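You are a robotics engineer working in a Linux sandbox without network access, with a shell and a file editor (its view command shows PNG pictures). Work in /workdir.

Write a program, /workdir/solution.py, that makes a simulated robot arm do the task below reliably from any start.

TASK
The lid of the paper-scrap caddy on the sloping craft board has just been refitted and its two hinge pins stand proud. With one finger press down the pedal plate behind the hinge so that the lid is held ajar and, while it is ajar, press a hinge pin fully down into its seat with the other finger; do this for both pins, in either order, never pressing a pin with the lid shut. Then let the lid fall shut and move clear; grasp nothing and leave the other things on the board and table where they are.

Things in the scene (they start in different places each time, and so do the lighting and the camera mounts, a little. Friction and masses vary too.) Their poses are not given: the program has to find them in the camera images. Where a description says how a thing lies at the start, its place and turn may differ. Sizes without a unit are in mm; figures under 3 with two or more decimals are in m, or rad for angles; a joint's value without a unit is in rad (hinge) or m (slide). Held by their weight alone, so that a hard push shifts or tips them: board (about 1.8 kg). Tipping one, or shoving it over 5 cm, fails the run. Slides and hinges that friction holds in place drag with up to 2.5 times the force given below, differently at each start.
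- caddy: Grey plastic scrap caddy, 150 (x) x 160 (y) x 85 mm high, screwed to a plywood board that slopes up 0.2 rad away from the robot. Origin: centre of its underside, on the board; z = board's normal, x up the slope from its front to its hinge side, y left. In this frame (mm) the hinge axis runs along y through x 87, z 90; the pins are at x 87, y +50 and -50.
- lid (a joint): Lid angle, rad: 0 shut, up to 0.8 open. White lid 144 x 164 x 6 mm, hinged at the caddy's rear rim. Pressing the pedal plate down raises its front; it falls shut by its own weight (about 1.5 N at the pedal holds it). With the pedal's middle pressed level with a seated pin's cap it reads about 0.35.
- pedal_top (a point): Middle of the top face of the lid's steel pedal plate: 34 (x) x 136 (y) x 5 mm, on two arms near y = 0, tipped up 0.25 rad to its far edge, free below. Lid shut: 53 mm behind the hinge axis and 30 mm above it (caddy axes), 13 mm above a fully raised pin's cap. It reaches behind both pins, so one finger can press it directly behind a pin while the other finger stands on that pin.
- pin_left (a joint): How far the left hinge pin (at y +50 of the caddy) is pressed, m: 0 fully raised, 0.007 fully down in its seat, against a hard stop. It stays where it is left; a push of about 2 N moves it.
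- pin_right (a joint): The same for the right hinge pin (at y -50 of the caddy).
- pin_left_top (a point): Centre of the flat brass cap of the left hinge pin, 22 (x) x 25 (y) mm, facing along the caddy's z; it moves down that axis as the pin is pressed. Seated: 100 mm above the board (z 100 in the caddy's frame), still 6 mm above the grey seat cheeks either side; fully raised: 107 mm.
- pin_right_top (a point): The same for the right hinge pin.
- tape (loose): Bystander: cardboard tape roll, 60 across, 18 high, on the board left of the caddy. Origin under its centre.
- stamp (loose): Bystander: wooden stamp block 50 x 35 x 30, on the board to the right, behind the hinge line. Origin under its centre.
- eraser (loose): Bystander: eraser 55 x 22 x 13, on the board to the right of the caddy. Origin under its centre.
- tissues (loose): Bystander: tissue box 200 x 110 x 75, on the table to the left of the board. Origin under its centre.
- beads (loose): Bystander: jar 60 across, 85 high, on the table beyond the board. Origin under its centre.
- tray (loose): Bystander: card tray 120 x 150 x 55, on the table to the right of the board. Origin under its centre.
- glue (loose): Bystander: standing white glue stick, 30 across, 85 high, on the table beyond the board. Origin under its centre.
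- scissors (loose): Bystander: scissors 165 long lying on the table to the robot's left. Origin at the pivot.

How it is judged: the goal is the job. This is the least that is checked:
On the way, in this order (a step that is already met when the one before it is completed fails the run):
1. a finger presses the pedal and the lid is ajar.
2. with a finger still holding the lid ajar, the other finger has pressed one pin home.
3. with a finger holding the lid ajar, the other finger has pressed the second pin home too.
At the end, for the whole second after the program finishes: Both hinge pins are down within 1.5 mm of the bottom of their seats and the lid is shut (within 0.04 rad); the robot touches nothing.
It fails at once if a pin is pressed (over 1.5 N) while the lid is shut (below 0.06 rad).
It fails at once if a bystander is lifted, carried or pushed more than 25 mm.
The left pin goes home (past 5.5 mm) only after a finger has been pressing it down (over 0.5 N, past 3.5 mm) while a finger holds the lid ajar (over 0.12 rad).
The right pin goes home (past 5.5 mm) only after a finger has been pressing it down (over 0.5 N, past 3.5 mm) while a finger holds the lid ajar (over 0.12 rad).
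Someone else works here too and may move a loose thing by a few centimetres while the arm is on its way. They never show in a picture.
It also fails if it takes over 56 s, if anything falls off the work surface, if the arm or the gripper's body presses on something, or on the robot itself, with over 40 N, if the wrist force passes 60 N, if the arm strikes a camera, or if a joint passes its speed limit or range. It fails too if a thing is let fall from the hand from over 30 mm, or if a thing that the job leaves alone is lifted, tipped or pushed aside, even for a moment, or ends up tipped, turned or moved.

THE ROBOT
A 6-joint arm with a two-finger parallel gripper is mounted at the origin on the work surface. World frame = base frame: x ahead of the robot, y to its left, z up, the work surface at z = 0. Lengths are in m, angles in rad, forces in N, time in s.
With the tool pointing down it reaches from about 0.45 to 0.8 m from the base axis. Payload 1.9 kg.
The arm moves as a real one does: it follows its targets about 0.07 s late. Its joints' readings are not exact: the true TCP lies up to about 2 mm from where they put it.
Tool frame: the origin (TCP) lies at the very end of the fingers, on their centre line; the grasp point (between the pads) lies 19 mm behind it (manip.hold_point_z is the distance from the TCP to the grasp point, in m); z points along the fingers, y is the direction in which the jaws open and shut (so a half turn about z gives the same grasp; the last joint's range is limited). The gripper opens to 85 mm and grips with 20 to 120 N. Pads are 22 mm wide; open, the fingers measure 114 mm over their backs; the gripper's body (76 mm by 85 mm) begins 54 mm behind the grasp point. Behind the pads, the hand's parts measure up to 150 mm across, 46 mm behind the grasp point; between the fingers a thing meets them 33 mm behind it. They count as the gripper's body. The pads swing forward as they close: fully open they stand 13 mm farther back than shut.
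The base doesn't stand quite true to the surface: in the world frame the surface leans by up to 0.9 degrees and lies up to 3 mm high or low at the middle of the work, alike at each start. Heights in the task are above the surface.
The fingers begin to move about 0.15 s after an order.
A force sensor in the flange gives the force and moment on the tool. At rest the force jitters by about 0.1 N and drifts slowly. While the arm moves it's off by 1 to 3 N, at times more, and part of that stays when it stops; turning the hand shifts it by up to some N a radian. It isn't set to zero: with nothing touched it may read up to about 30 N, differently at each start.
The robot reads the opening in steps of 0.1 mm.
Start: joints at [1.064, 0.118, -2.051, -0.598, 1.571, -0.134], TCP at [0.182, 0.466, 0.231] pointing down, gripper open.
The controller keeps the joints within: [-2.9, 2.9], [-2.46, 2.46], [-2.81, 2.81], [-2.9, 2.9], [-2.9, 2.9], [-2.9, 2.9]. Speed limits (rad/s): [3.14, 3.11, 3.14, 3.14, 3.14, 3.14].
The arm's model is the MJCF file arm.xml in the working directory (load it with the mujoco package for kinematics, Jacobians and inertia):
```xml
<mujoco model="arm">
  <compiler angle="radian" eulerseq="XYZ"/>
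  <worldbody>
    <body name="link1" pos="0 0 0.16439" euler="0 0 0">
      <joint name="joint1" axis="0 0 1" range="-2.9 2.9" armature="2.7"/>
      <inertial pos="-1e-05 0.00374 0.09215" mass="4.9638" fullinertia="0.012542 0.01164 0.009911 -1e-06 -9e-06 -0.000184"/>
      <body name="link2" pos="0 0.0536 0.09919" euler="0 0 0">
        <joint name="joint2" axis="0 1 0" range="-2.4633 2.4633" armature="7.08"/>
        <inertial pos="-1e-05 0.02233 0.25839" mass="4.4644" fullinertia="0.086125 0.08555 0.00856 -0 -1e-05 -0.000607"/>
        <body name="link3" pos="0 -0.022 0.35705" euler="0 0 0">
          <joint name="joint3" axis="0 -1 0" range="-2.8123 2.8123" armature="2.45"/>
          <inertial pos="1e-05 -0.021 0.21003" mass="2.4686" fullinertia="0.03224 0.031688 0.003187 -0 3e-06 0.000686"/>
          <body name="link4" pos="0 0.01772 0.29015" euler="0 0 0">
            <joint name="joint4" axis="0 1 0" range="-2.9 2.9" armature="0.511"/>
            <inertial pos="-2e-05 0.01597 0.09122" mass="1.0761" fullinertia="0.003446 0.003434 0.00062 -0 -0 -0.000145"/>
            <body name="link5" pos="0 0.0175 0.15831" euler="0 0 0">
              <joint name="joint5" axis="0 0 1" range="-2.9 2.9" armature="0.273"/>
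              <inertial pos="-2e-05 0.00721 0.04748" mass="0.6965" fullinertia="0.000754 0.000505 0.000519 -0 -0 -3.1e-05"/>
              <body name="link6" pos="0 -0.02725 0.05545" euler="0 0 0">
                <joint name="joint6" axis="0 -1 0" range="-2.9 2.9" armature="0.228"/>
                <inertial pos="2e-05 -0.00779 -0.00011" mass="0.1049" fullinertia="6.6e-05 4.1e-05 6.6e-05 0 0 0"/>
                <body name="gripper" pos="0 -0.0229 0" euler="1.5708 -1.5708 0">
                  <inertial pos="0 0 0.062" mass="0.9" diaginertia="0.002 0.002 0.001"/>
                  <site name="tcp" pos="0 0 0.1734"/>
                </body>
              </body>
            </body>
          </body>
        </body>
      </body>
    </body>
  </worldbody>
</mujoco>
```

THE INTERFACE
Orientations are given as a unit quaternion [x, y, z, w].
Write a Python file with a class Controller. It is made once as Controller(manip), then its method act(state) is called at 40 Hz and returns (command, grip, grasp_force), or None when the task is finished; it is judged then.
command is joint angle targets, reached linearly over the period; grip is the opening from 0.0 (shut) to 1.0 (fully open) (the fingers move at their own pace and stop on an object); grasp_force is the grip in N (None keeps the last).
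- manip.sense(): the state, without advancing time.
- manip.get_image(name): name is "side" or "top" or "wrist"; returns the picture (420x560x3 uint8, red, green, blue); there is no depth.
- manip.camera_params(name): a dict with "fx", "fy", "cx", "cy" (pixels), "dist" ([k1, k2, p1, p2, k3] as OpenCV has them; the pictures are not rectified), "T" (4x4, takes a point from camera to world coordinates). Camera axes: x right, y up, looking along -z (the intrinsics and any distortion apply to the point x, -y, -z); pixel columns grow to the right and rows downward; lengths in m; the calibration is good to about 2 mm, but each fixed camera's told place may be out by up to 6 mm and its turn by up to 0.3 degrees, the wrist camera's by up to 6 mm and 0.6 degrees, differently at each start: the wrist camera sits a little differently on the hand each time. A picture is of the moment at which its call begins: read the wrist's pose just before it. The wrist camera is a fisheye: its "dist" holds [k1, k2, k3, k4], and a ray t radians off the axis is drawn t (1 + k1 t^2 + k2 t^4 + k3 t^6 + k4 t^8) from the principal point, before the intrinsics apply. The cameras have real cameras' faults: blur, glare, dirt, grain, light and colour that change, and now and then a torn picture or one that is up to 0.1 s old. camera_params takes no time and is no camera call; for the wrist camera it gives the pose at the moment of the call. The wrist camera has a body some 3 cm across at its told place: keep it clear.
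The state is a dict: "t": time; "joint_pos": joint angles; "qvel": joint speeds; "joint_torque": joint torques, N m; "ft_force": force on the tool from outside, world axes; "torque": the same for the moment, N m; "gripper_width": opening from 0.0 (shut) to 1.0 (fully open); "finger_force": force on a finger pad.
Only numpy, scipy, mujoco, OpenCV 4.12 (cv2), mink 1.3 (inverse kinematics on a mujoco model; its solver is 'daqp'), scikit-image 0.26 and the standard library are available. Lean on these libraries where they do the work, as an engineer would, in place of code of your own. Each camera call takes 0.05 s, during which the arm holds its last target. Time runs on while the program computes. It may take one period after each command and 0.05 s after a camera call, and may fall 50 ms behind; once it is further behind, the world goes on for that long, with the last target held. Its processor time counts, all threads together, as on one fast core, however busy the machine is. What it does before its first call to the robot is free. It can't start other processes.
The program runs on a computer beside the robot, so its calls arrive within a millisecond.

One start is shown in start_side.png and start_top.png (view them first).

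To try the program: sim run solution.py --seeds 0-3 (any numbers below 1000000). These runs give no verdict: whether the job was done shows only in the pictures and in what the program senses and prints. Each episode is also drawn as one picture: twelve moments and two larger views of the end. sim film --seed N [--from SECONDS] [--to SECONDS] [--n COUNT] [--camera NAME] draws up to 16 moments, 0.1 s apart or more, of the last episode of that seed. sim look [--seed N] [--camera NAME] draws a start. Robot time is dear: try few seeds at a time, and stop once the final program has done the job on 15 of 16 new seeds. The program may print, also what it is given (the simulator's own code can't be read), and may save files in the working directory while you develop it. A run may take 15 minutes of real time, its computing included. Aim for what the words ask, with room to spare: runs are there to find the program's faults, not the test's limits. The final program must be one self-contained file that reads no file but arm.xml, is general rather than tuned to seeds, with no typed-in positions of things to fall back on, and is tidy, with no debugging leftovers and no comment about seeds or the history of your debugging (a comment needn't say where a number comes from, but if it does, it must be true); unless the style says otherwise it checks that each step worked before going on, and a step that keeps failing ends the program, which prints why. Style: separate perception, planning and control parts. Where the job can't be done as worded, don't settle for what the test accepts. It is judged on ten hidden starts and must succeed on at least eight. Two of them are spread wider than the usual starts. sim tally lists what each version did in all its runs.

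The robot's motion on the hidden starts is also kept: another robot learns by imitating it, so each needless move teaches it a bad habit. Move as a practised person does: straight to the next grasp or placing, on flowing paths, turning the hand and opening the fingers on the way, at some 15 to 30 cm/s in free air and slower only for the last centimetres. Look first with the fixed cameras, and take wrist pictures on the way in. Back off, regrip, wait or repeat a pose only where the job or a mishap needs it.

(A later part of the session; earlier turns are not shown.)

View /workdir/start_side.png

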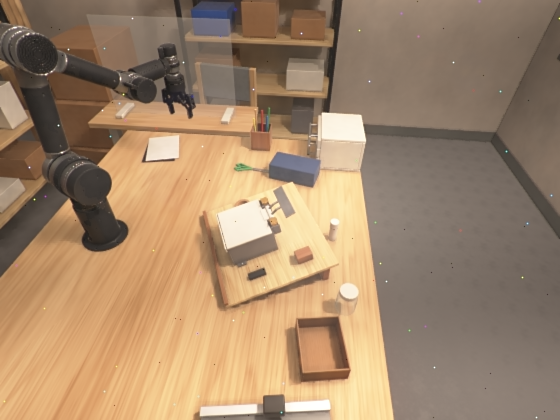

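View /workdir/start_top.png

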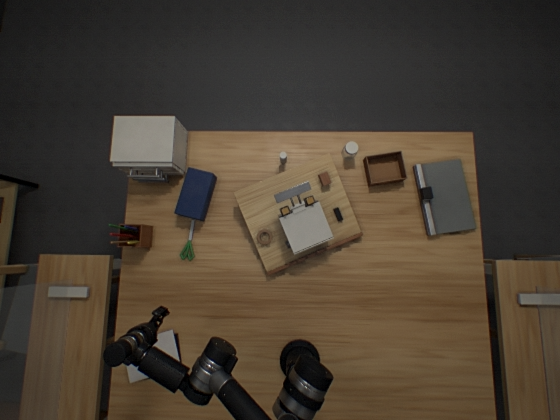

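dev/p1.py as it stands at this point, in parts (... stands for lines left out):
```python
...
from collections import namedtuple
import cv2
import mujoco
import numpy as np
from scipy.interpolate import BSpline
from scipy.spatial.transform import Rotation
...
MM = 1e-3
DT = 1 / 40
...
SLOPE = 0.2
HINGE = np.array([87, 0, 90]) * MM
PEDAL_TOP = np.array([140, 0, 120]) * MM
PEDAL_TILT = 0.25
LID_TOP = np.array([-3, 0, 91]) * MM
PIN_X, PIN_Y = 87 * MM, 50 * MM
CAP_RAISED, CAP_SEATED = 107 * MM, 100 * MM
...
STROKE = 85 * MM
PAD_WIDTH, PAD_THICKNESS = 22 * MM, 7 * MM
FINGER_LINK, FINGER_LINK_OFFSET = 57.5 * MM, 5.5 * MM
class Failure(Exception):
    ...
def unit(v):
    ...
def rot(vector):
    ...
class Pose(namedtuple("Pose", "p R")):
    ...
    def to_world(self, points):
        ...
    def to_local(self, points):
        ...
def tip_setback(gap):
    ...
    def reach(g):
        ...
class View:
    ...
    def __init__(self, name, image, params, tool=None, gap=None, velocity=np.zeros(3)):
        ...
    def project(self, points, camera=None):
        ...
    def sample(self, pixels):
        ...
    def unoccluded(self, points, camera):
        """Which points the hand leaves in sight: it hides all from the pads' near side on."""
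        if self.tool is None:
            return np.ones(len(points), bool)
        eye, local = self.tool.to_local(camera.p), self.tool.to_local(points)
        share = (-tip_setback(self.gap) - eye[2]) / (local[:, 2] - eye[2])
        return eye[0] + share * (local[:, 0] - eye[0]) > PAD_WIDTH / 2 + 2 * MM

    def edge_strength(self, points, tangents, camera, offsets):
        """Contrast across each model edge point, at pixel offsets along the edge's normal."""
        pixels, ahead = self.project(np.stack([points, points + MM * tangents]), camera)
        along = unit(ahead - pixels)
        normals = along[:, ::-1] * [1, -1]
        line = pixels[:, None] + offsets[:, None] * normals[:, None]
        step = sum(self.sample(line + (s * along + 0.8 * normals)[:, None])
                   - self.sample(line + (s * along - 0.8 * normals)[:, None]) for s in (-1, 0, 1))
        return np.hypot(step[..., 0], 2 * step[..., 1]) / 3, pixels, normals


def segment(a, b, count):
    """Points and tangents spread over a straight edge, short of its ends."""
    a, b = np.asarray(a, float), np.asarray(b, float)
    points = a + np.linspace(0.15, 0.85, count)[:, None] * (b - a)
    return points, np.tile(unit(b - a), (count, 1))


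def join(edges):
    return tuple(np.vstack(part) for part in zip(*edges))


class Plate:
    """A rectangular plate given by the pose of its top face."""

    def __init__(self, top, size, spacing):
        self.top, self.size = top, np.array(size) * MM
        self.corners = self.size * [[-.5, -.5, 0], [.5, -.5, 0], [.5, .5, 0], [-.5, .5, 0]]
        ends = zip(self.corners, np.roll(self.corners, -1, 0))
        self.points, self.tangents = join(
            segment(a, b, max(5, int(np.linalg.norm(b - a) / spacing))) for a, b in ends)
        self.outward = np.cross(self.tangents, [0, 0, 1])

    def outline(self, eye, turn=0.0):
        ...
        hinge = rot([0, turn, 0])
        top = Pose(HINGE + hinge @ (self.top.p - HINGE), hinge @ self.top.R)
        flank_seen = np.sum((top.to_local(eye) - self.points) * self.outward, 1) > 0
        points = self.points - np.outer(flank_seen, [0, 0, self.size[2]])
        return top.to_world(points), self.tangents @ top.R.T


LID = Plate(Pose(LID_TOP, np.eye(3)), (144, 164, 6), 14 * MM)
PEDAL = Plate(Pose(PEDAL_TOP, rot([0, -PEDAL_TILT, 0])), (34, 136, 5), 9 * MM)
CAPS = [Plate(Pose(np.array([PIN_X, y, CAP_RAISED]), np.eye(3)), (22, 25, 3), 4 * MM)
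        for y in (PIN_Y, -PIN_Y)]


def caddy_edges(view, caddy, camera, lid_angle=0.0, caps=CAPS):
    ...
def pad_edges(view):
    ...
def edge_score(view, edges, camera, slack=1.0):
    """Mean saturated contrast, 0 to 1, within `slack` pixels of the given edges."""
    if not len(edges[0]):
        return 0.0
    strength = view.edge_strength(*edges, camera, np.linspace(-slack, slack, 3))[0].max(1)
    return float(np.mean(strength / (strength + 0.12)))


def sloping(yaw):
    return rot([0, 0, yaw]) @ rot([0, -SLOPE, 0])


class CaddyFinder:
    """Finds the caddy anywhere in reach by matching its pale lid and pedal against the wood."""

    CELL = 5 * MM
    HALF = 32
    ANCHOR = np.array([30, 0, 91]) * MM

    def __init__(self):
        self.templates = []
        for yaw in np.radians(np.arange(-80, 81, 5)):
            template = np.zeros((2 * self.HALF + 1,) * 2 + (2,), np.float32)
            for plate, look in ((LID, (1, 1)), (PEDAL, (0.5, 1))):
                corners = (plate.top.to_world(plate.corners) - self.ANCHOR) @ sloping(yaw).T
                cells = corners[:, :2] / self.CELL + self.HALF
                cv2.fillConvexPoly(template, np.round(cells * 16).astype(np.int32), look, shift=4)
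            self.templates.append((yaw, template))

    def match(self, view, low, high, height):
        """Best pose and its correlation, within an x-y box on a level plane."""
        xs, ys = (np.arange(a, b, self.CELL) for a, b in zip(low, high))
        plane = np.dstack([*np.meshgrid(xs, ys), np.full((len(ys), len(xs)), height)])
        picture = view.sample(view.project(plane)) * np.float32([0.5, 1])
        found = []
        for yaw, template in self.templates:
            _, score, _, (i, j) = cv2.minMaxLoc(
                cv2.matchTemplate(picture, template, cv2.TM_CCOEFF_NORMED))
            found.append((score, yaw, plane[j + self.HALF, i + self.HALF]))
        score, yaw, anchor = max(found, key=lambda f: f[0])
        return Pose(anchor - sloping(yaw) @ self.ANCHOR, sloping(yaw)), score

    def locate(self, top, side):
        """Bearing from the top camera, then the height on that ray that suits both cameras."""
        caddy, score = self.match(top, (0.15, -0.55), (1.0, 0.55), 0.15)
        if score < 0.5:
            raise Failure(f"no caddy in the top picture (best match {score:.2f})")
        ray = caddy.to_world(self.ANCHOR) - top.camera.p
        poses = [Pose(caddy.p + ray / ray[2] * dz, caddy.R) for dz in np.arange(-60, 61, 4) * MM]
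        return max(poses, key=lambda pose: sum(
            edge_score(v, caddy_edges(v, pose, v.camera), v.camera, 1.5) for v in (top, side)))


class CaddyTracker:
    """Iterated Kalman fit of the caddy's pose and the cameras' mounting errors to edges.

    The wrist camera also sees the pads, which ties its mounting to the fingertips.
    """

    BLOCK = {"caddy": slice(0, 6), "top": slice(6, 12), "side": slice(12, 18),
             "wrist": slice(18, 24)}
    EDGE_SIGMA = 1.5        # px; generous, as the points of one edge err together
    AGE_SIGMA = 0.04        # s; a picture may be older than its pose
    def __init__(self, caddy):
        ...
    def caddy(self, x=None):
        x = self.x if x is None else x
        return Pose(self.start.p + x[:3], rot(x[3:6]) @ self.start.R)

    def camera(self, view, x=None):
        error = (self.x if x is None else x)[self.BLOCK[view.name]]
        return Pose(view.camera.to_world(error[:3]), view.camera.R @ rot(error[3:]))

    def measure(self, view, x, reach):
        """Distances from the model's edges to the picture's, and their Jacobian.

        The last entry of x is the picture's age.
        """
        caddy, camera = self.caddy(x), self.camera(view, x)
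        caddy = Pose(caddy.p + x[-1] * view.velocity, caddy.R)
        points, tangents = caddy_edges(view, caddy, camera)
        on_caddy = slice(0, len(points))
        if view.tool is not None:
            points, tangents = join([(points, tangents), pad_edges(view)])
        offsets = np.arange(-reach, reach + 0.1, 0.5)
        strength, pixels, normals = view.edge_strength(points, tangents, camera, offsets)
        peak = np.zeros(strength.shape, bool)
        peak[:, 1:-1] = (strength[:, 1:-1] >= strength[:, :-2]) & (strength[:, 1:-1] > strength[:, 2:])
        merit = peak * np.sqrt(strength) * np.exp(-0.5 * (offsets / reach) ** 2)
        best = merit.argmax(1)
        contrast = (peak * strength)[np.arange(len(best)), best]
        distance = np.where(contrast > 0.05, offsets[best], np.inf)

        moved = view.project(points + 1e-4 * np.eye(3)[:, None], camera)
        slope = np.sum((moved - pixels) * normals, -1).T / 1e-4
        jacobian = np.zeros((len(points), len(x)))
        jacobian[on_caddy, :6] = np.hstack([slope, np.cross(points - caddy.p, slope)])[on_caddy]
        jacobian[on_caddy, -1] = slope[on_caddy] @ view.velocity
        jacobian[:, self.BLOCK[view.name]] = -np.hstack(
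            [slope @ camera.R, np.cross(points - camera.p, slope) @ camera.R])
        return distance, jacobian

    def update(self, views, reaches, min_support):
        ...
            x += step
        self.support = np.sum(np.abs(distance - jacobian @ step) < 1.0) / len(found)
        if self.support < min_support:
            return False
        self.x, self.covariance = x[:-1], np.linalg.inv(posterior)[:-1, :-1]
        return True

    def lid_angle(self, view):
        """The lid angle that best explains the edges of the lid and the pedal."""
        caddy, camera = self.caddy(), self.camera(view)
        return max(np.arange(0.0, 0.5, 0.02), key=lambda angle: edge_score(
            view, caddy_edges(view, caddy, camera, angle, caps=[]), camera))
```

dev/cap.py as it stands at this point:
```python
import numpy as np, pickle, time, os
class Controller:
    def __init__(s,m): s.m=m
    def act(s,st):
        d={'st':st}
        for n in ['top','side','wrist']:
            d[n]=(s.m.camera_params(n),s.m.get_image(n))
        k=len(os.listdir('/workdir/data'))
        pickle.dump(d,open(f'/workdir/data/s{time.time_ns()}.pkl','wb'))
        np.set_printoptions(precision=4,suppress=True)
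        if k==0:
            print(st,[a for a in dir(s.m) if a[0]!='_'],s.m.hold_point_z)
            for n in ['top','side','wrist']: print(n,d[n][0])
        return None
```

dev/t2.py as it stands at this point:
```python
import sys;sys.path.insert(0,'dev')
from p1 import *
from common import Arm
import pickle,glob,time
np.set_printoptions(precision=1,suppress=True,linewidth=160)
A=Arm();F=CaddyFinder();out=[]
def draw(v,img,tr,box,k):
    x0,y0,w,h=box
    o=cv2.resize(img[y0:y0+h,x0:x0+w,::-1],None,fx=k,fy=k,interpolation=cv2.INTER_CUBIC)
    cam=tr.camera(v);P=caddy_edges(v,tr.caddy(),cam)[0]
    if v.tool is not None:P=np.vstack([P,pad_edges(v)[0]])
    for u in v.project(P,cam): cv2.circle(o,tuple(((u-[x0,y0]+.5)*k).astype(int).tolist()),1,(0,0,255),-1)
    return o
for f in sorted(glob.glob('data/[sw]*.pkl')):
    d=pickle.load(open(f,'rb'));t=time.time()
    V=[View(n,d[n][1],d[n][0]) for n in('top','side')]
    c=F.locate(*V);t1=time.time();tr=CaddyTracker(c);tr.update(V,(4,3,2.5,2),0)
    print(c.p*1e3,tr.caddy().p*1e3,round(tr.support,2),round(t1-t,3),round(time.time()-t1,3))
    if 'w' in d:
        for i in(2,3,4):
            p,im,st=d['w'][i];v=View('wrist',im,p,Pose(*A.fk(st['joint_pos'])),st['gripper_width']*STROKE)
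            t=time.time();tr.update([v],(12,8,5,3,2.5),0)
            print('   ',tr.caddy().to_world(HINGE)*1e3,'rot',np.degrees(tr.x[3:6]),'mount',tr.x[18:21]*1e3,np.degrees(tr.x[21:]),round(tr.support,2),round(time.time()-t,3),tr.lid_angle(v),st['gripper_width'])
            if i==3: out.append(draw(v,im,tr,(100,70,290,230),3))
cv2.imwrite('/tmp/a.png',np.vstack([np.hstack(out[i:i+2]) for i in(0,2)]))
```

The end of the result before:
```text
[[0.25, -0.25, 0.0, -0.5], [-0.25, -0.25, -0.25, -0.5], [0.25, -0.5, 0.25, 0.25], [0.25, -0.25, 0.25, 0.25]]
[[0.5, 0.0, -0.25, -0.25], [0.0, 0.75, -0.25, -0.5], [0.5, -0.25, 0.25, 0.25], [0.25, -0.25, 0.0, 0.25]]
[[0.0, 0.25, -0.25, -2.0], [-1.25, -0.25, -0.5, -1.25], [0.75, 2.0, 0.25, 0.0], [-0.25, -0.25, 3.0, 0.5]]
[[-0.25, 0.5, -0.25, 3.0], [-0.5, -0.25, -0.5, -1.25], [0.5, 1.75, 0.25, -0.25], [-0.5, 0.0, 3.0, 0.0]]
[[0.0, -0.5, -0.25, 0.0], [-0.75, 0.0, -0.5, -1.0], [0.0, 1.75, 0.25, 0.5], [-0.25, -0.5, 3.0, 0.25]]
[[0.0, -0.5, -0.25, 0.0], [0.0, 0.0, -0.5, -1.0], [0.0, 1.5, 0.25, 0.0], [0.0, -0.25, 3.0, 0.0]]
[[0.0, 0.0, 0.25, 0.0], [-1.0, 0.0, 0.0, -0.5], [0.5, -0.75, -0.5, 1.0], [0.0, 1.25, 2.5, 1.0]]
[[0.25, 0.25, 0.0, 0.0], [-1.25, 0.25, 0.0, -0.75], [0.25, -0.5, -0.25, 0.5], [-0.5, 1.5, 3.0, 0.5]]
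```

```bash
cd /workdir; python - <<'E'
s=open('dev/p1.py').read()
def rep(a,b):
    global s
    assert s.count(a)==1,a
    s=s.replace(a,b)
rep('''    def __init__(self, top, size, spacing):''','''    def __init__(self, top, size, spacing, sides=4):''')
rep('''        ends = zip(self.corners, np.roll(self.corners, -1, 0))
''','''        ends = zip(self.corners[:sides], np.roll(self.corners, -1, 0))
''')
rep('''LID = Plate(Pose(LID_TOP, np.eye(3)), (144, 164, 6), 14 * MM)''','''# The lid's front edge is left out: the lip beside it makes it ambiguous.
LID = Plate(Pose(LID_TOP, np.eye(3)), (144, 164, 6), 12 * MM, sides=3)''')
rep("np.linspace(0.15, 0.85, count)","np.linspace(0.12, 0.88, count)")
rep('''

def segment(''','''
    def best_shift(self, points, tangents, camera, radius):
        """The pixel shift that lays a whole outline best on the picture's edges."""
        offsets = np.arange(-radius, radius + 0.1)
        shifts = np.stack(np.meshgrid(offsets, offsets), -1).reshape(-1, 2)
        _, pixels, normals = self.edge_strength(points, tangents, camera, np.zeros(1))
        at = pixels[:, None] + shifts
        step = self.sample(at + normals[:, None]) - self.sample(at - normals[:, None])
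        return shifts[saturate(contrast(step)).mean(0).argmax()]


def contrast(step):
    return np.hypot(step[..., 0], 2 * step[..., 1])


def saturate(strength):
    return strength / (strength + 0.15)


def segment(''')
rep("return np.hypot(step[..., 0], 2 * step[..., 1]) / 3, pixels","return contrast(step) / 3, pixels")
rep("np.mean(strength / (strength + 0.12))","saturate(strength).mean()")
rep("def edge_strength(self, points, tangents, camera, offsets):","def edge_strength(self, points, tangents, camera, offsets, shift=0.0):")
rep("line = pixels[:, None] + offsets","line = (pixels + shift)[:, None] + offsets")
a=s.index("    def measure(self");b=s.index("    def lid_angle")
s=s[:a]+'''    def measure(self, view, x, reach, search):
        """Distances from the model's edges to the picture's, and their Jacobian.

        Each outline is first shifted as a whole by up to `search` pixels; then each
        point looks `reach` pixels along its normal. The last entry of x is the picture's age.
        """
        caddy, camera = self.caddy(x), self.camera(view, x)
        caddy = Pose(caddy.p + x[-1] * view.velocity, caddy.R)
        outlines = [caddy_edges(view, caddy, camera)]
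        if view.tool is not None:
            outlines.append(pad_edges(view))
        points, tangents = join(outlines)
        on_caddy = slice(0, len(outlines[0][0]))
        shift = np.vstack([np.tile(view.best_shift(*outline, camera, radius), (len(outline[0]), 1))
                           for outline, radius in zip(outlines, (search, min(search, self.PAD_SEARCH)))])

        offsets = np.arange(-reach, reach + 0.1, 0.5)
        strength, pixels, normals = view.edge_strength(points, tangents, camera, offsets, shift)
        inner = strength[:, 1:-1]
        peaks = inner * ((inner >= strength[:, :-2]) & (inner > strength[:, 2:]) & (inner > 0.05))
        merit = np.sqrt(peaks) * np.exp(-0.5 * (offsets[1:-1] / reach) ** 2)
        distance = np.where(merit.any(1), offsets[1:-1][merit.argmax(1)], np.inf)
        distance += np.sum(shift * normals, 1)

        moved = view.project(points + 1e-4 * np.eye(3)[:, None], camera)
        slope = np.sum((moved - pixels) * normals, -1).T / 1e-4
        jacobian = np.zeros((len(points), len(x)))
        jacobian[on_caddy, :6] = np.hstack([slope, np.cross(points - caddy.p, slope)])[on_caddy]
        jacobian[on_caddy, -1] = slope[on_caddy] @ view.velocity
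        jacobian[:, self.BLOCK[view.name]] = -np.hstack(
            [slope @ camera.R, np.cross(points - camera.p, slope) @ camera.R])
        return distance, jacobian

    def update(self, views, search, min_support):
        """Fit the views; keep the result only if enough edge points agree with it."""
        prior = np.append(self.x, 0.0)
        information = np.diag(np.full(len(prior), self.AGE_SIGMA ** -2))
        information[:-1, :-1] = np.linalg.inv(self.covariance)
        x = prior.copy()
        for reach, radius in ((4, search), (4, 0), (3, 0), (3, 0), (2.5, 0)):
            measured = [self.measure(view, x, reach, radius) for view in views]
            distance, jacobian = (np.concatenate(part) for part in zip(*measured))
            found = np.isfinite(distance)
            distance, jacobian = distance[found], jacobian[found]
            step = np.zeros(len(x))
            for scale in (reach + 3 * radius, reach, reach / 2, reach / 3):
                miss = distance - jacobian @ step
                weighted = jacobian.T / (1 + (miss / scale) ** 2) / self.EDGE_SIGMA ** 2
                posterior = information + weighted @ jacobian
                step = np.linalg.solve(posterior, weighted @ distance + information @ (prior - x))
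            x += step
        support = np.sum(np.abs(distance - jacobian @ step) < 1.2) / len(found)
        self.support = support  #DBG
        if support < min_support:
            return False
        self.x, self.covariance = x[:-1], np.linalg.inv(posterior)[:-1, :-1]
        return True

'''+s[b:]
rep('''    AGE_SIGMA =''','''    PAD_SEARCH = 12         # px; the most the wrist camera's mounting can shift the pads
    AGE_SIGMA =''')
rep("view, caddy_edges(view, caddy, camera, angle, caps=[]), camera))","view, caddy_edges(view, caddy, camera, angle, caps=[]), camera, 0.5))")
s+='''

# ------------------------------------------------------------------ planning

PEDAL_X = 143 * MM          # the strip of the pedal that stays under the finger as it swings
JAW_GAP = PEDAL_X - PIN_X - PAD_THICKNESS

# Heights of the fingertips above the board.
LOOK_HEIGHTS = (168 * MM, 146 * MM)
PRESS_START = 128 * MM      # just over the shut lid's pedal
LID_CHECK = 112 * MM        # pedal down, pin not yet touched
HOP_HEIGHT = 142 * MM
CLEAR_HEIGHT = 185 * MM

TRAVEL_SPEED, HOP_SPEED, DESCENT_SPEED = 0.30, 0.20, 0.06
PEDAL_SPEED, PIN_SPEED = 0.04, 0.02
ACCELERATION = 0.7


class Arm:
    """Kinematics of the arm."""

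    def __init__(self):
        self.model = mujoco.MjModel.from_xml_path("arm.xml")
        self.data = mujoco.MjData(self.model)
        self.tcp = self.model.site("tcp").id
        self.low, self.high = self.model.jnt_range.T + [[0.04], [-0.04]]

    def forward(self, q):
        self.data.qpos[:] = q
        mujoco.mj_kinematics(self.model, self.data)
        return Pose(self.data.site_xpos[self.tcp].copy(),
                    self.data.site_xmat[self.tcp].reshape(3, 3).copy())

    def jacobian(self, q):
        self.forward(q)
        mujoco.mj_comPos(self.model, self.data)
        jacobian = np.zeros((6, self.model.nv))
        mujoco.mj_jacSite(self.model, self.data, jacobian[:3], jacobian[3:], self.tcp)
        return jacobian

    def inverse(self, target, q):
        """Joint angles near q for a tool pose, or None if it is out of reach."""
        for _ in range(60):
            pose = self.forward(q)
            error = np.r_[target.p - pose.p, Rotation.from_matrix(target.R @ pose.R.T).as_rotvec()]
            if np.abs(error).max() < 1e-6:
                return q if np.all((self.low < q) & (q < self.high)) else None
            step = np.linalg.lstsq(self.jacobian(q), error, rcond=1e-4)[0]
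            q = q + step * min(1.0, 0.2 / np.abs(step).max())
        return None


class Stance:
    """Which way round the hand stands: `side` is +1 with the camera to the caddy's left.

    The pin farther from the camera comes first, as from there the camera sees the whole hinge.
    """

    def __init__(self, side):
        self.R = np.array([[0, side, 0], [side, 0, 0], [0, 0, -1.0]])
        self.pins = [("right", -PIN_Y), ("left", PIN_Y)][::side]

    @staticmethod
    def tcp(pin_y, height):
        """The TCP, in the caddy's frame, with the fingertips at `height` over pin and pedal."""
        return np.array([(PIN_X + PEDAL_X) / 2, pin_y, height - tip_setback(JAW_GAP)])

    @classmethod
    def choose(cls, arm, caddy, q):
        """The stance within the joints' ranges that needs the least turn of the wrist."""
        options = []
        for stance in (cls(1), cls(-1)):
            for wrist in (-1.5, 1.5):
                joints = [arm.inverse(Pose(caddy.to_world(cls.tcp(y, h)), caddy.R @ stance.R),
                                      np.r_[np.arctan2(caddy.p[1], caddy.p[0]), q[1:5], wrist])
                          for _, y in stance.pins for h in (CLEAR_HEIGHT, CAP_SEATED)]
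                if all(j is not None and j[5] < arm.high[5] - 0.08 and j[5] > arm.low[5] + 0.08
                       for j in joints):
                    return stance
        raise Failure("the caddy's hinge is out of the arm's reach")


def flowing_path(controls, top_speed, start_speed=0.0, end_speed=0.0):
    """Points one period apart along a spline, and the share of its length covered at each.

    The speed is limited by the acceleration along the path and in its bends.
    """
    degree = min(3, len(controls) - 1)
    knots = np.r_[[0] * degree, np.linspace(0, 1, len(controls) - degree + 1), [1] * degree]
    points = BSpline(knots, np.array(controls), degree)(np.linspace(0, 1, 300))
    steps = np.diff(points, axis=0)
    ds = np.linalg.norm(steps, axis=1) + 1e-9
    bend = np.linalg.norm(np.diff(steps / ds[:, None], axis=0), axis=1) / ds[1:] + 1e-6
    v2 = np.r_[start_speed ** 2, np.minimum(top_speed ** 2, ACCELERATION / bend), end_speed ** 2]
    s = np.r_[0, np.cumsum(ds)]
    ramp = 2 * ACCELERATION * s
    speed = np.sqrt(np.minimum(np.minimum.accumulate(v2 - ramp) + ramp,
                               np.minimum.accumulate((v2 + ramp)[::-1])[::-1] - ramp).clip(0))
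    time = np.r_[0, np.cumsum(2 * ds / (speed[:-1] + speed[1:] + 1e-9))]
    ticks = np.linspace(0, time[-1], int(np.ceil(time[-1] / DT)) + 1)[1:]
    return (np.column_stack([np.interp(ticks, time, axis) for axis in points.T]),
            np.interp(ticks, time, s / s[-1]))


def approach_path(start, pin_y):
    """From anywhere, over the caddy, and into a descent along the board's normal."""
    goal = Stance.tcp(pin_y, LOOK_HEIGHTS[0])
    above = Stance.tcp(pin_y, LOOK_HEIGHTS[0] + 35 * MM)
    midway = (start + above) / 2
    midway[2] = max(midway[2], above[2])
    return flowing_path([start, midway, (midway + 2 * above) / 3, above, goal],
                        TRAVEL_SPEED, end_speed=DESCENT_SPEED)


def hop_path(start, pin_y):
    """Straight up off one pin, across the hinge, and down towards the other."""
    controls = [start] + [Stance.tcp(y, h) for y, h in (
        (start[1], PRESS_START - 6 * MM), (start[1], HOP_HEIGHT), ((start[1] + pin_y) / 2, HOP_HEIGHT),
        (pin_y, HOP_HEIGHT + 4 * MM), (pin_y, PRESS_START + 4 * MM))]
    return flowing_path(controls, HOP_SPEED, end_speed=DESCENT_SPEED)


def lift_path(start, height):
    return flowing_path([start, Stance.tcp(start[1], height)], HOP_SPEED)


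# ------------------------------------------------------------------- control

SEAT_FORCE = 12.0           # N; well over the pedal's and the pin's drag together
BUMP_FORCE = 8.0            # N; more than the pedal alone can push back
SEAT_TOLERANCE = 3.5 * MM   # half the pin's travel
AJAR_ANGLE, SHUT_ANGLE = 0.10, 0.04
ATTEMPTS = 3


class Mishap(Failure):
    """A failed step that is worth another try."""


class Controller:
    """Runs the job as a generator that yields one command per period.

    The hand is commanded in the caddy's frame, and that frame glides to each new
    estimate, so corrections blend into the motion.
    """

    def __init__(self, manip):
        self.manip = manip
        self.arm = Arm()
        self.finder = CaddyFinder()
        self.job = self.run()
        self.state = self.q = self.tracker = self.stance = None
        self.frame = self.lead_frame = self.hand = None

    def act(self, state):
        self.state = state
        return next(self.job, None)

    def run(self):
        self.q = np.array(self.state["joint_pos"])
        try:
            self.survey()
            yield from self.seat_pins()
            yield from self.withdraw()
            print("Both pins are seated and the lid is shut.")
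        except Failure as failure:
            print(f"Stopped: {failure}.")

    # Sensing.

    def look(self, name):
        state, params = self.manip.sense(), self.manip.camera_params(name)
        image = self.manip.get_image(name)
        self.dbg_views.append((name, params, image, state))  #DBG
        if name != "wrist":
            return View(name, image, params)
        q = state["joint_pos"]
        return View(name, image, params, self.arm.forward(q), state["gripper_width"] * STROKE,
                    self.arm.jacobian(q)[:3] @ state["qvel"])

    def height(self):
        """Measured height of the fingertips above the board."""
        tcp = self.arm.forward(self.state["joint_pos"]).p
        return self.tracker.caddy().to_local(tcp)[2] + tip_setback(JAW_GAP)

    def commanded_height(self):
        return self.hand.p[2] + tip_setback(JAW_GAP)

    def normal_force(self):
        return float(self.frame.R[:, 2] @ self.state["ft_force"])

    # Motion.

    def command(self, position, rotation=None):
        """One period's command for a hand pose in the caddy's frame."""
        def glide(pose, goal):
            turn = Rotation.from_matrix(goal.R @ pose.R.T).as_rotvec()
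            return Pose(pose.p + 0.3 * (goal.p - pose.p), rot(0.3 * turn) @ pose.R)
        self.lead_frame = glide(self.lead_frame, self.tracker.caddy())
        self.frame = glide(self.frame, self.lead_frame)
        self.hand = Pose(position, self.hand.R if rotation is None else rotation)
        q = self.arm.inverse(Pose(self.frame.to_world(position), self.frame.R @ self.hand.R), self.q)
        if q is None:
            raise Failure("the path leaves the arm's reach")
        self.q = q
        self.dbg_log.append([self.state["t"], self.commanded_height(), self.height(), *(self.frame.R.T @ self.state["ft_force"]), self.state["gripper_width"], *self.state["qvel"], *self.arm.forward(self.state["joint_pos"]).p])  #DBG
        return q, JAW_GAP / STROKE, None

    def sink(self, speed):
        return self.command(self.hand.p - [0, 0, speed * DT])

    def follow(self, path):
        for point in path[0]:
            yield self.command(point)

    def hold(self, seconds):
        for _ in range(round(seconds / DT)):
            yield self.command(self.hand.p)

    # Steps of the job.

    def survey(self):
        """Find the caddy with the fixed cameras and choose the hand's stance."""
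        for attempt in range(ATTEMPTS):
            views = self.look("top"), self.look("side")
            caddy = self.finder.locate(*views)
            if caddy is not None:
                self.tracker = CaddyTracker(caddy)
                if self.tracker.update(views, search=0, min_support=0.5):
                    break
        else:
            raise Failure("the fixed cameras do not show the caddy")
        self.dbg("survey")  #DBG
        self.frame = self.lead_frame = caddy = self.tracker.caddy()
        self.stance = Stance.choose(self.arm, caddy, self.q)
        tool = self.arm.forward(self.q)
        self.hand = Pose(caddy.to_local(tool.p), caddy.R.T @ tool.R)

    def approach(self, pin_y):
        """Fly to above the first pin, turning the hand on the way."""
        start = self.hand
        turn = Rotation.from_matrix(self.stance.R @ start.R.T).as_rotvec()
        for point, share in zip(*approach_path(start.p, pin_y)):
            u = min(1.0, share / 0.95)
            yield self.command(point, rot(turn * u * u * (3 - 2 * u)) @ start.R)

    def align(self):
        """Refine the caddy's pose with wrist pictures taken during the descent."""
        fixes = 0
        for height in LOOK_HEIGHTS:
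            while self.commanded_height() > height:
                yield self.sink(DESCENT_SPEED)
            fixes += self.tracker.update([self.look("wrist")], search=18, min_support=0.6)
            self.dbg("wrist")  #DBG
        if not fixes:
            raise Mishap("the wrist camera does not see the hinge where it should be")

    def press(self, name):
        """Push the pedal down, check that the lid is ajar, and push on until the pin is home."""
        rest = []
        while self.height() > PRESS_START:
            rest.append(self.normal_force())
            yield self.sink(DESCENT_SPEED if self.commanded_height() > PRESS_START else PEDAL_SPEED)
        rest = np.median(rest[-6:] + [self.normal_force()])

        while self.height() > LID_CHECK:
            if self.normal_force() - rest > BUMP_FORCE:
                raise Mishap(f"the hand met something above the {name} pin")
            yield self.sink(PEDAL_SPEED if self.commanded_height() > LID_CHECK else PIN_SPEED)
        if not any(self.tracker.lid_angle(self.look("wrist")) >= AJAR_ANGLE for _ in range(ATTEMPTS)):
            raise Mishap("the lid did not open")

        pressed = 0
        while pressed < 4:
            force = self.normal_force() - rest
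            pressed = pressed + 1 if force > 0.85 * SEAT_FORCE else 0
            if self.commanded_height() < CAP_SEATED - 10 * MM:
                raise Mishap(f"the finger found no stop at the {name} pin")
            yield self.sink(PIN_SPEED * np.clip(1 - force / SEAT_FORCE, -1, 1))
        error = self.height() - CAP_SEATED
        print("seat", name, round(error * 1e3, 2), round(force, 1), self.state["t"])  #DBG
        if abs(error) > SEAT_TOLERANCE:
            raise Mishap(f"the {name} pin stopped {error / MM:+.1f} mm from its seat")

    def seat_pins(self):
        (first, first_y), (second, second_y) = self.stance.pins
        yield from self.approach(first_y)
        yield from self.align()
        yield from self.press(first)
        yield from self.follow(hop_path(self.hand.p, second_y))
        yield from self.press(second)

    def withdraw(self):
        """Lift clear, which lets the lid down, and check that it is shut."""
        yield from self.follow(lift_path(self.hand.p, CLEAR_HEIGHT))
        for _ in range(ATTEMPTS):
            yield from self.hold(0.15)
            if self.tracker.lid_angle(self.look("wrist")) <= SHUT_ANGLE:
                return
        raise Failure("the lid does not look shut")
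'''
rep('''            raise Failure(f"no caddy in the top picture (best match {score:.2f})")''','''            return None''')
rep("        options = []\n","")
open('dev/src.py','w').write(s)
E
cat > dev/dbg.py <<'E'

import pickle as _pk, time as _tm
Controller.dbg_views=[];Controller.dbg_log=[]
def _dbg(s,tag):
    t=s.tracker;np.set_printoptions(precision=1,suppress=True,linewidth=150)
    c=t.caddy()
    print(tag,round(s.state['t'],2),'hinge',c.to_world(HINGE)*1e3,'yaw',round(np.degrees(np.arctan2(c.R[1,0],c.R[0,0])),1),'mount',t.x[18:21]*1e3,'sup',round(t.support,2))
Controller.dbg=_dbg
_la=CaddyTracker.lid_angle
def _l(s,v):
    a=_la(s,v);print('lid',round(a,2),end='; ');return a
CaddyTracker.lid_angle=_l
_act=Controller.act
def _a(s,st):
    r=_act(s,st)
    if r is None:_pk.dump(dict(v=s.dbg_views,log=np.array(s.dbg_log)),open(f'/workdir/data/r{_tm.time_ns()}.pkl','wb'))
    return r
Controller.act=_a
E
cat > dev/build.sh <<'E'
cd /workdir; cat dev/src.py dev/dbg.py > dev/run.py; grep -v '#DBG' dev/src.py > solution.py
E
sh dev/build.sh
sed -i 's/from p1 import/from src import/; s/(4,3,2.5,2),0/0,0/; s/(12,8,5,3,2.5),0/18,0/' dev/t2.py; python dev/t2.py | tail -16;  sim run dev/run.py --seeds 0
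```

```text
[443.8 -44.5  50.9] [439.9 -46.   51.6] 0.85 0.113 0.01
    [502.2 -49.7 152.7] rot [-0.1  0.2  2.6] mount [-1.5  5.5 -1.1] [ 0.2 -0.1  0. ] 0.94 0.015 0.0 0.6001522248243559
    [502.  -50.2 152.7] rot [-0.   0.3  2.6] mount [-1.5  6.  -1.1] [ 0.  -0.1  0.1] 0.93 0.013 0.02 0.6001522248243559
    [501.8 -50.3 152.7] rot [-0.1  0.4  2.9] mount [-1.9  6.  -1.1] [ 0.  -0.2  0.3] 0.91 0.011 0.0 0.6001522248243559
[439.7   4.6  50.9] [434.9   2.8  53.3] 0.88 0.119 0.01
    [494.4 -22.4 156.5] rot [-0.   0.3  2.1] mount [-2.6  5.3 -1. ] [ 0.3 -0.1 -0.3] 0.9 0.015 0.02 0.6001522248243559
    [494.6 -23.3 155.9] rot [-0.   0.4  2. ] mount [-2.9  5.4 -1.6] [ 0.2 -0.2 -0.3] 0.84 0.014 0.02 0.6001522248243559
    [494.6 -23.2 156. ] rot [0.1 0.3 2. ] mount [-3.   5.5 -1.6] [ 0.1 -0.2 -0.3] 0.91 0.01 0.0 0.6001522248243559
[540.8 109.6  34.9] [537.6 107.7  41.2] 0.9 0.117 0.01
    [605.6 106.6 152.6] rot [-0.1  0.2  0.2] mount [ 2.8  4.2 -1.1] [ 0.3 -0.2 -0.1] 0.93 0.016 0.02 0.6001522248243559
    [605.7 106.3 152.5] rot [-0.1  0.3  0.2] mount [ 2.6  4.3 -1.2] [ 0.2 -0.3 -0.1] 0.89 0.014 0.02 0.6001522248243559
    [605.6 106.  152.8] rot [0.1 0.4 0.5] mount [ 2.5  4.3 -1.3] [ 0.1 -0.3 -0. ] 0.97 0.01 0.02 0.6001522248243559
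[504.7 -29.   42.9] [505.7 -29.3  46.7] 0.88 0.119 0.01
    [568.5  -8.5 153.4] rot [-0.2  0.3  0.8] mount [-0.8  2.6 -3.9] [ 0.  -0.  -0.2] 0.91 0.014 0.02 0.6001522248243559
    [568.6  -8.7 153.4] rot [-0.1  0.3  0.8] mount [-0.8  2.9 -4.1] [-0.1 -0.1 -0.2] 0.91 0.013 0.02 0.6001522248243559
    [568.5  -9.1 153.4] rot [-0.   0.4  1.1] mount [-1.1  3.  -4.3] [-0.2 -0.1 -0. ] 0.87 0.01 0.0 0.6001522248243559
seed 0: ran (9.19 s, 0.07 s of it while the program computed)
  peaks (forces smoothed over 0.04 s; joint_speed as a share of its limit): {'wrist_N': 16.7, 'joint_speed': 0.24}
  printed:
    survey 0.0 hinge [496.8 -23.7 158.8] yaw -23.2 mount [0. 0. 0.] sup 0.88
    wrist 2.69 hinge [497.  -25.6 153.8] yaw -23.0 mount [-2.3  5.  -1.4] sup 0.91
    wrist 3.12 hinge [494.  -23.6 159.4] yaw -23.0 mount [-2.1  4.7 -1.9] sup 0.9
    lid 0.1; seat right -2.98 15.5 5.0917
    lid 0.1; seat left -3.71 14.6 7.8917
    Stopped: the left pin stopped -3.7 mm from its seat.
seed 0 drawn, picture: /workdir/pics/film_13_0.png
1 run
```

```bash
cd /workdir; cat > dev/plot.py <<'E'
import pickle,glob,sys,numpy as np
np.set_printoptions(precision=1,suppress=True,linewidth=170,threshold=100000)
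d=pickle.load(open(sorted(glob.glob('data/r*.pkl'))[int(sys.argv[1])],'rb'));L=d['log']
for r in L[L[:,0]>float(sys.argv[2])]: print(f"{r[0]:.3f} {r[1]*1e3:.1f} {r[2]*1e3:.1f}",r[3:6]-L[0,3:6],f"{r[6]*85:.1f}")
E
python dev/plot.py -1 2.4 | awk 'NR<135'; cat > dev/t4.py <<'E'
import sys;sys.path.insert(0,'dev')
from src import *
import pickle,glob
np.set_printoptions(precision=1,suppress=True,linewidth=160)
A=Arm();F=CaddyFinder()
d=pickle.load(open(sorted(glob.glob('data/r*.pkl'))[int(sys.argv[1])],'rb'))
V=[View(n,im,p) for n,p,im,st in d['v'][:2]];c=F.locate(*V)
for n,p,im,st in d['v'][2:4]:
    tr=CaddyTracker(c);tr.update(V,0,0);q=st['joint_pos'];tool=A.forward(q)
    v=View(n,im,p,tool,st['gripper_width']*STROKE);tr.update([v],18,0)
    print(st['t'],tr.caddy().to_world(HINGE)*1e3,tr.support,A.jacobian(q)[:3]@st['qvel']*1e3,tool.to_local(p['T'][:3,3])*1e3)
cv2.imwrite('/tmp/a.png',np.vstack([np.hstack([cv2.resize(x[2][40:340,80:440,::-1],None,fx=2,fy=2) for x in d['v'][i:i+2]]) for i in(2,4)]))
E
python dev/t4.py -1
```

View /tmp/a.png

View /workdir/pics/film_13_0.png

```text
2.417 193.7 201.9 [ 0.6  0.3 -0.1] 49.0
2.442 191.2 200.1 [-0.1  0.9 -1.2] 49.0
2.467 188.7 198.1 [0.4 0.2 0.1] 49.0
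2.492 186.0 195.9 [-0.6 -0.7 -0.7] 49.0
2.517 183.3 193.6 [ 0.1 -0.9 -0.2] 49.0
2.542 180.3 191.1 [-0.8 -1.   0.4] 49.0
2.567 177.3 188.5 [ 0.9 -0.4  0.4] 49.0
2.592 174.4 185.8 [-0.2 -0.6  0.1] 49.0
2.617 171.8 183.1 [-0.1 -0.2 -0.9] 49.0
2.642 169.7 180.6 [ 0.4 -0.1 -0.6] 49.0
2.667 168.0 178.3 [ 0.3  0.  -0.4] 49.0
2.692 166.5 181.1 [ 0.2 -0.5 -0.3] 49.0
2.767 165.0 174.7 [ 0.2  1.4 -2. ] 49.0
2.792 163.5 173.5 [-0.2  0.5 -1.1] 49.0
2.817 162.0 172.7 [-0.   0.2 -0.2] 49.0
2.842 160.5 171.9 [ 0.1 -0.2  0.3] 49.0
2.867 159.0 170.8 [ 0.3 -0.3  0.8] 49.0
2.892 157.5 169.2 [ 0.7 -0.4  0.9] 49.0
2.917 156.0 167.2 [ 1.   0.7 -0.1] 49.0
2.942 154.5 164.9 [ 1.   1.1 -0.1] 49.0
2.967 153.0 162.6 [0.5 0.7 0.3] 49.0
2.992 151.5 160.3 [ 0.3 -0.8 -0.3] 49.0
3.017 150.0 158.2 [ 0.4 -1.4  0.4] 49.0
3.042 148.5 156.1 [0.3 0.4 0.6] 49.0
3.067 147.0 154.2 [ 0.5  0.6 -0.2] 49.0
3.092 145.5 152.4 [-0.1  1.2  0.1] 49.0
3.117 144.0 144.5 [ 0.5  0.3 -0.7] 49.0
3.192 142.5 139.8 [ 0.5 -0.4 -0.5] 49.0
3.217 141.0 138.9 [ 0.4 -0.5 -0.2] 49.0
3.242 139.5 138.2 [ 0.5  0.1 -0.1] 49.0
3.267 138.0 137.8 [0.6 0.2 0.3] 49.0
3.292 136.5 137.4 [0.3 0.1 0.1] 49.0
3.317 135.0 137.0 [ 0.7 -0.3  0.1] 49.0
3.342 133.5 136.5 [ 0.4 -0.2  0. ] 49.0
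3.367 132.0 135.8 [ 0.3 -0.8  0.2] 49.0
3.392 130.5 135.0 [ 0.1 -0.3  0.5] 49.0
3.417 129.0 133.9 [-0.3 -0.3  0.5] 49.0
3.442 127.5 132.8 [ 0.1 -0.1  0.6] 49.0
3.467 126.5 131.5 [-0.3  0.3  0.4] 49.0
3.492 125.5 130.1 [-0.2  0.7 -0.1] 49.0
3.517 124.5 128.6 [ 0.3  0.7 -0.7] 49.0
3.542 123.5 127.1 [ 0.4  0.2 -1.3] 49.0
3.567 122.5 125.8 [ 0.5 -0.7 -0.4] 49.0
3.592 121.5 124.6 [-0.1  0.5 -0.4] 49.0
3.617 120.5 123.5 [-0.  -0.4 -1.2] 49.0
3.642 119.5 122.6 [-0.1 -0.4 -1.2] 49.0
3.667 118.5 121.7 [ 0.1 -0.  -0.3] 49.0
3.692 117.5 120.8 [ 0.2 -0.2 -0.1] 49.0
3.717 116.5 119.9 [ 0.1 -0.1 -0.3] 49.0
3.742 115.5 119.0 [ 0.  -0.1 -0.3] 49.0
3.767 114.5 118.0 [ 0.5 -0.1  0.2] 49.0
3.792 113.5 117.2 [ 1.2 -0.6  1.7] 49.0
3.817 112.5 116.4 [ 2.1 -0.2  1.8] 49.0
3.842 111.5 115.5 [ 1.6 -0.2  2.1] 49.0
3.867 111.0 114.6 [ 1.6 -0.   1.7] 49.0
3.892 110.5 113.6 [1.8 0.1 1.5] 49.0
3.917 110.0 112.6 [1.6 0.4 1.2] 49.0
3.942 109.5 111.7 [0.9 0.4 1.1] 49.0
4.017 109.1 109.7 [0.9 0.7 1.6] 49.0
4.042 108.6 109.4 [1.3 0.5 1.6] 49.0
4.067 108.2 109.3 [1.2 0.3 2. ] 49.0
4.092 107.7 109.2 [0.4 0.2 1.4] 49.0
4.117 107.3 109.0 [ 0.8 -0.4  1.4] 49.0
4.142 106.8 108.7 [ 1.2 -0.8  1.4] 49.0
4.167 106.4 108.4 [ 1.5 -0.8  1.8] 49.0
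4.192 105.9 108.0 [ 1.7 -0.5  1.7] 49.0
4.217 105.5 107.6 [ 2.2 -0.   2. ] 49.0
4.242 105.1 107.1 [ 2.2 -0.2  2.1] 49.0
4.267 104.6 106.6 [ 2.3 -0.2  1.7] 49.0
4.292 104.2 106.1 [1.7 0.1 1.5] 49.0
4.317 103.7 105.6 [1.8 0.2 1.3] 49.0
4.342 103.2 105.1 [ 1.4 -0.3  1.1] 49.0
4.367 102.7 104.6 [ 1.2 -0.2  1. ] 49.0
4.392 102.3 104.1 [ 1.2 -0.1  1.3] 49.0
4.417 101.8 103.6 [1.2 0.1 1.5] 49.0
4.442 101.5 103.2 [ 1.1 -0.2  4.2] 49.0
4.467 101.2 102.8 [-0.6 -0.6  5.9] 49.0
4.492 101.0 102.4 [-1.  -1.   6.3] 49.0
4.517 100.7 102.0 [-0.2 -1.4  5.9] 49.0
4.542 100.4 101.6 [ 0.2 -1.3  6.2] 49.0
4.567 100.2 101.3 [ 0.1 -1.7  6. ] 49.0
4.592 99.9 101.0 [-0.2 -2.   5.9] 49.0
4.617 99.6 100.8 [-0.5 -2.5  6.2] 49.0
4.642 99.4 100.6 [-0.3 -2.5  6.2] 49.0
4.667 99.1 100.3 [-0.6 -3.   5.9] 49.0
4.692 98.9 100.1 [-0.7 -3.1  6.4] 49.0
4.717 98.6 99.8 [-0.5 -3.   6.5] 49.0
4.742 98.4 99.6 [-0.4 -3.3  6.3] 49.0
4.767 98.1 99.3 [-0.5 -3.7  6.1] 49.0
4.792 97.8 99.1 [-0.5 -3.6  6. ] 49.0
4.817 97.6 98.8 [-0.4 -3.6  5.9] 49.0
4.842 97.3 98.6 [-0.4 -3.8  6.3] 49.0
4.867 97.0 98.3 [-0.2 -4.2  6.2] 49.0
4.892 96.8 98.0 [-0.3 -3.9  6. ] 49.0
4.917 96.5 97.8 [-0.3 -2.8  6.1] 49.0
4.942 96.2 97.5 [-0.4 -2.2  6.1] 49.0
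4.967 96.0 97.2 [-0.5 -2.4  6. ] 49.0
4.992 96.1 97.1 [-4.8 -3.5 15.4] 49.0
5.017 96.2 97.0 [-4.3 -2.5 15.8] 49.0
5.042 96.4 97.0 [-5.4 -2.4 16.3] 49.0
5.067 96.6 97.0 [-4.1 -1.7 15.9] 49.0
5.092 97.0 97.0 [-4.3 -1.6 15.8] 49.0
5.117 97.4 97.0 [-4.3 -1.7 15.9] 49.0
5.142 98.5 97.0 [-4.3 -1.7 15.8] 49.0
5.167 100.0 97.0 [-4.2 -2.  15.5] 49.0
5.192 101.9 97.1 [-2.4 -1.6  8.5] 49.0
5.217 104.2 97.2 [ 3.5 -0.   1.8] 49.0
5.242 107.0 97.4 [ 2.4 -0.1  0.4] 49.0
5.267 110.2 97.9 [ 2.7 -0.3 -0.2] 49.0
5.292 113.8 98.9 [ 1.8  0.1 -1.2] 49.0
5.317 117.8 100.5 [ 0.7  0.4 -2.8] 49.0
5.342 121.9 102.7 [ 0.   0.2 -1.5] 49.0
5.367 125.5 105.6 [-0.2  0.1 -1.4] 49.0
5.392 128.6 109.0 [-0.8  0.7 -2.4] 49.0
5.417 131.2 113.0 [-1.1  0.3 -2.5] 49.0
5.442 133.3 117.2 [-0.  -0.7 -0.3] 49.0
5.467 135.1 121.3 [-0.4 -0.8 -0.2] 49.0
5.492 136.6 125.2 [ 0.5 -1.3  0.7] 49.0
5.517 137.9 128.6 [ 0.3 -1.8  1.4] 49.0
5.542 139.1 131.3 [ 0.4 -0.5  0.8] 49.0
5.567 140.0 133.4 [ 0.3 -1.7  0.7] 49.0
5.592 140.8 135.0 [-0.7 -0.9  0.8] 49.0
5.617 141.3 136.1 [-0.4 -0.9  0.2] 49.0
5.642 141.8 137.0 [-0.6 -1.6 -0.2] 49.0
5.667 142.1 137.7 [ 1.7 -0.4  0.2] 49.0
5.692 142.4 138.6 [ 0.8 -0.8  0.3] 49.0
5.717 142.6 139.7 [ 1.6 -1.9  0.1] 49.0
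5.742 142.8 140.7 [ 1.3 -0.9  0.9] 49.0
5.767 143.0 141.5 [ 1.4 -0.9  0. ] 49.0
5.792 143.3 142.1 [ 1.4 -1.3  0.3] 49.0
5.817 143.5 142.4 [ 0.9 -1.   0.2] 49.0
5.842 143.7 142.6 [ 1.4 -0.7 -1.1] 49.0
5.867 143.7 142.7 [ 1.3 -1.3 -0.3] 49.0
5.892 143.6 142.8 [ 1.2 -1.6  0.4] 49.0
2.6917 [498.9 -26.6 150.1] 0.9032258064516129 [ 41.4 -28.6 -88.1] [  80.4  -23.8 -142.7]
3.1167 [494.6 -23.8 155.7] 0.8923076923076924 [ 12.5  -7.  -67.9] [  80.4  -23.8 -142.7]
```

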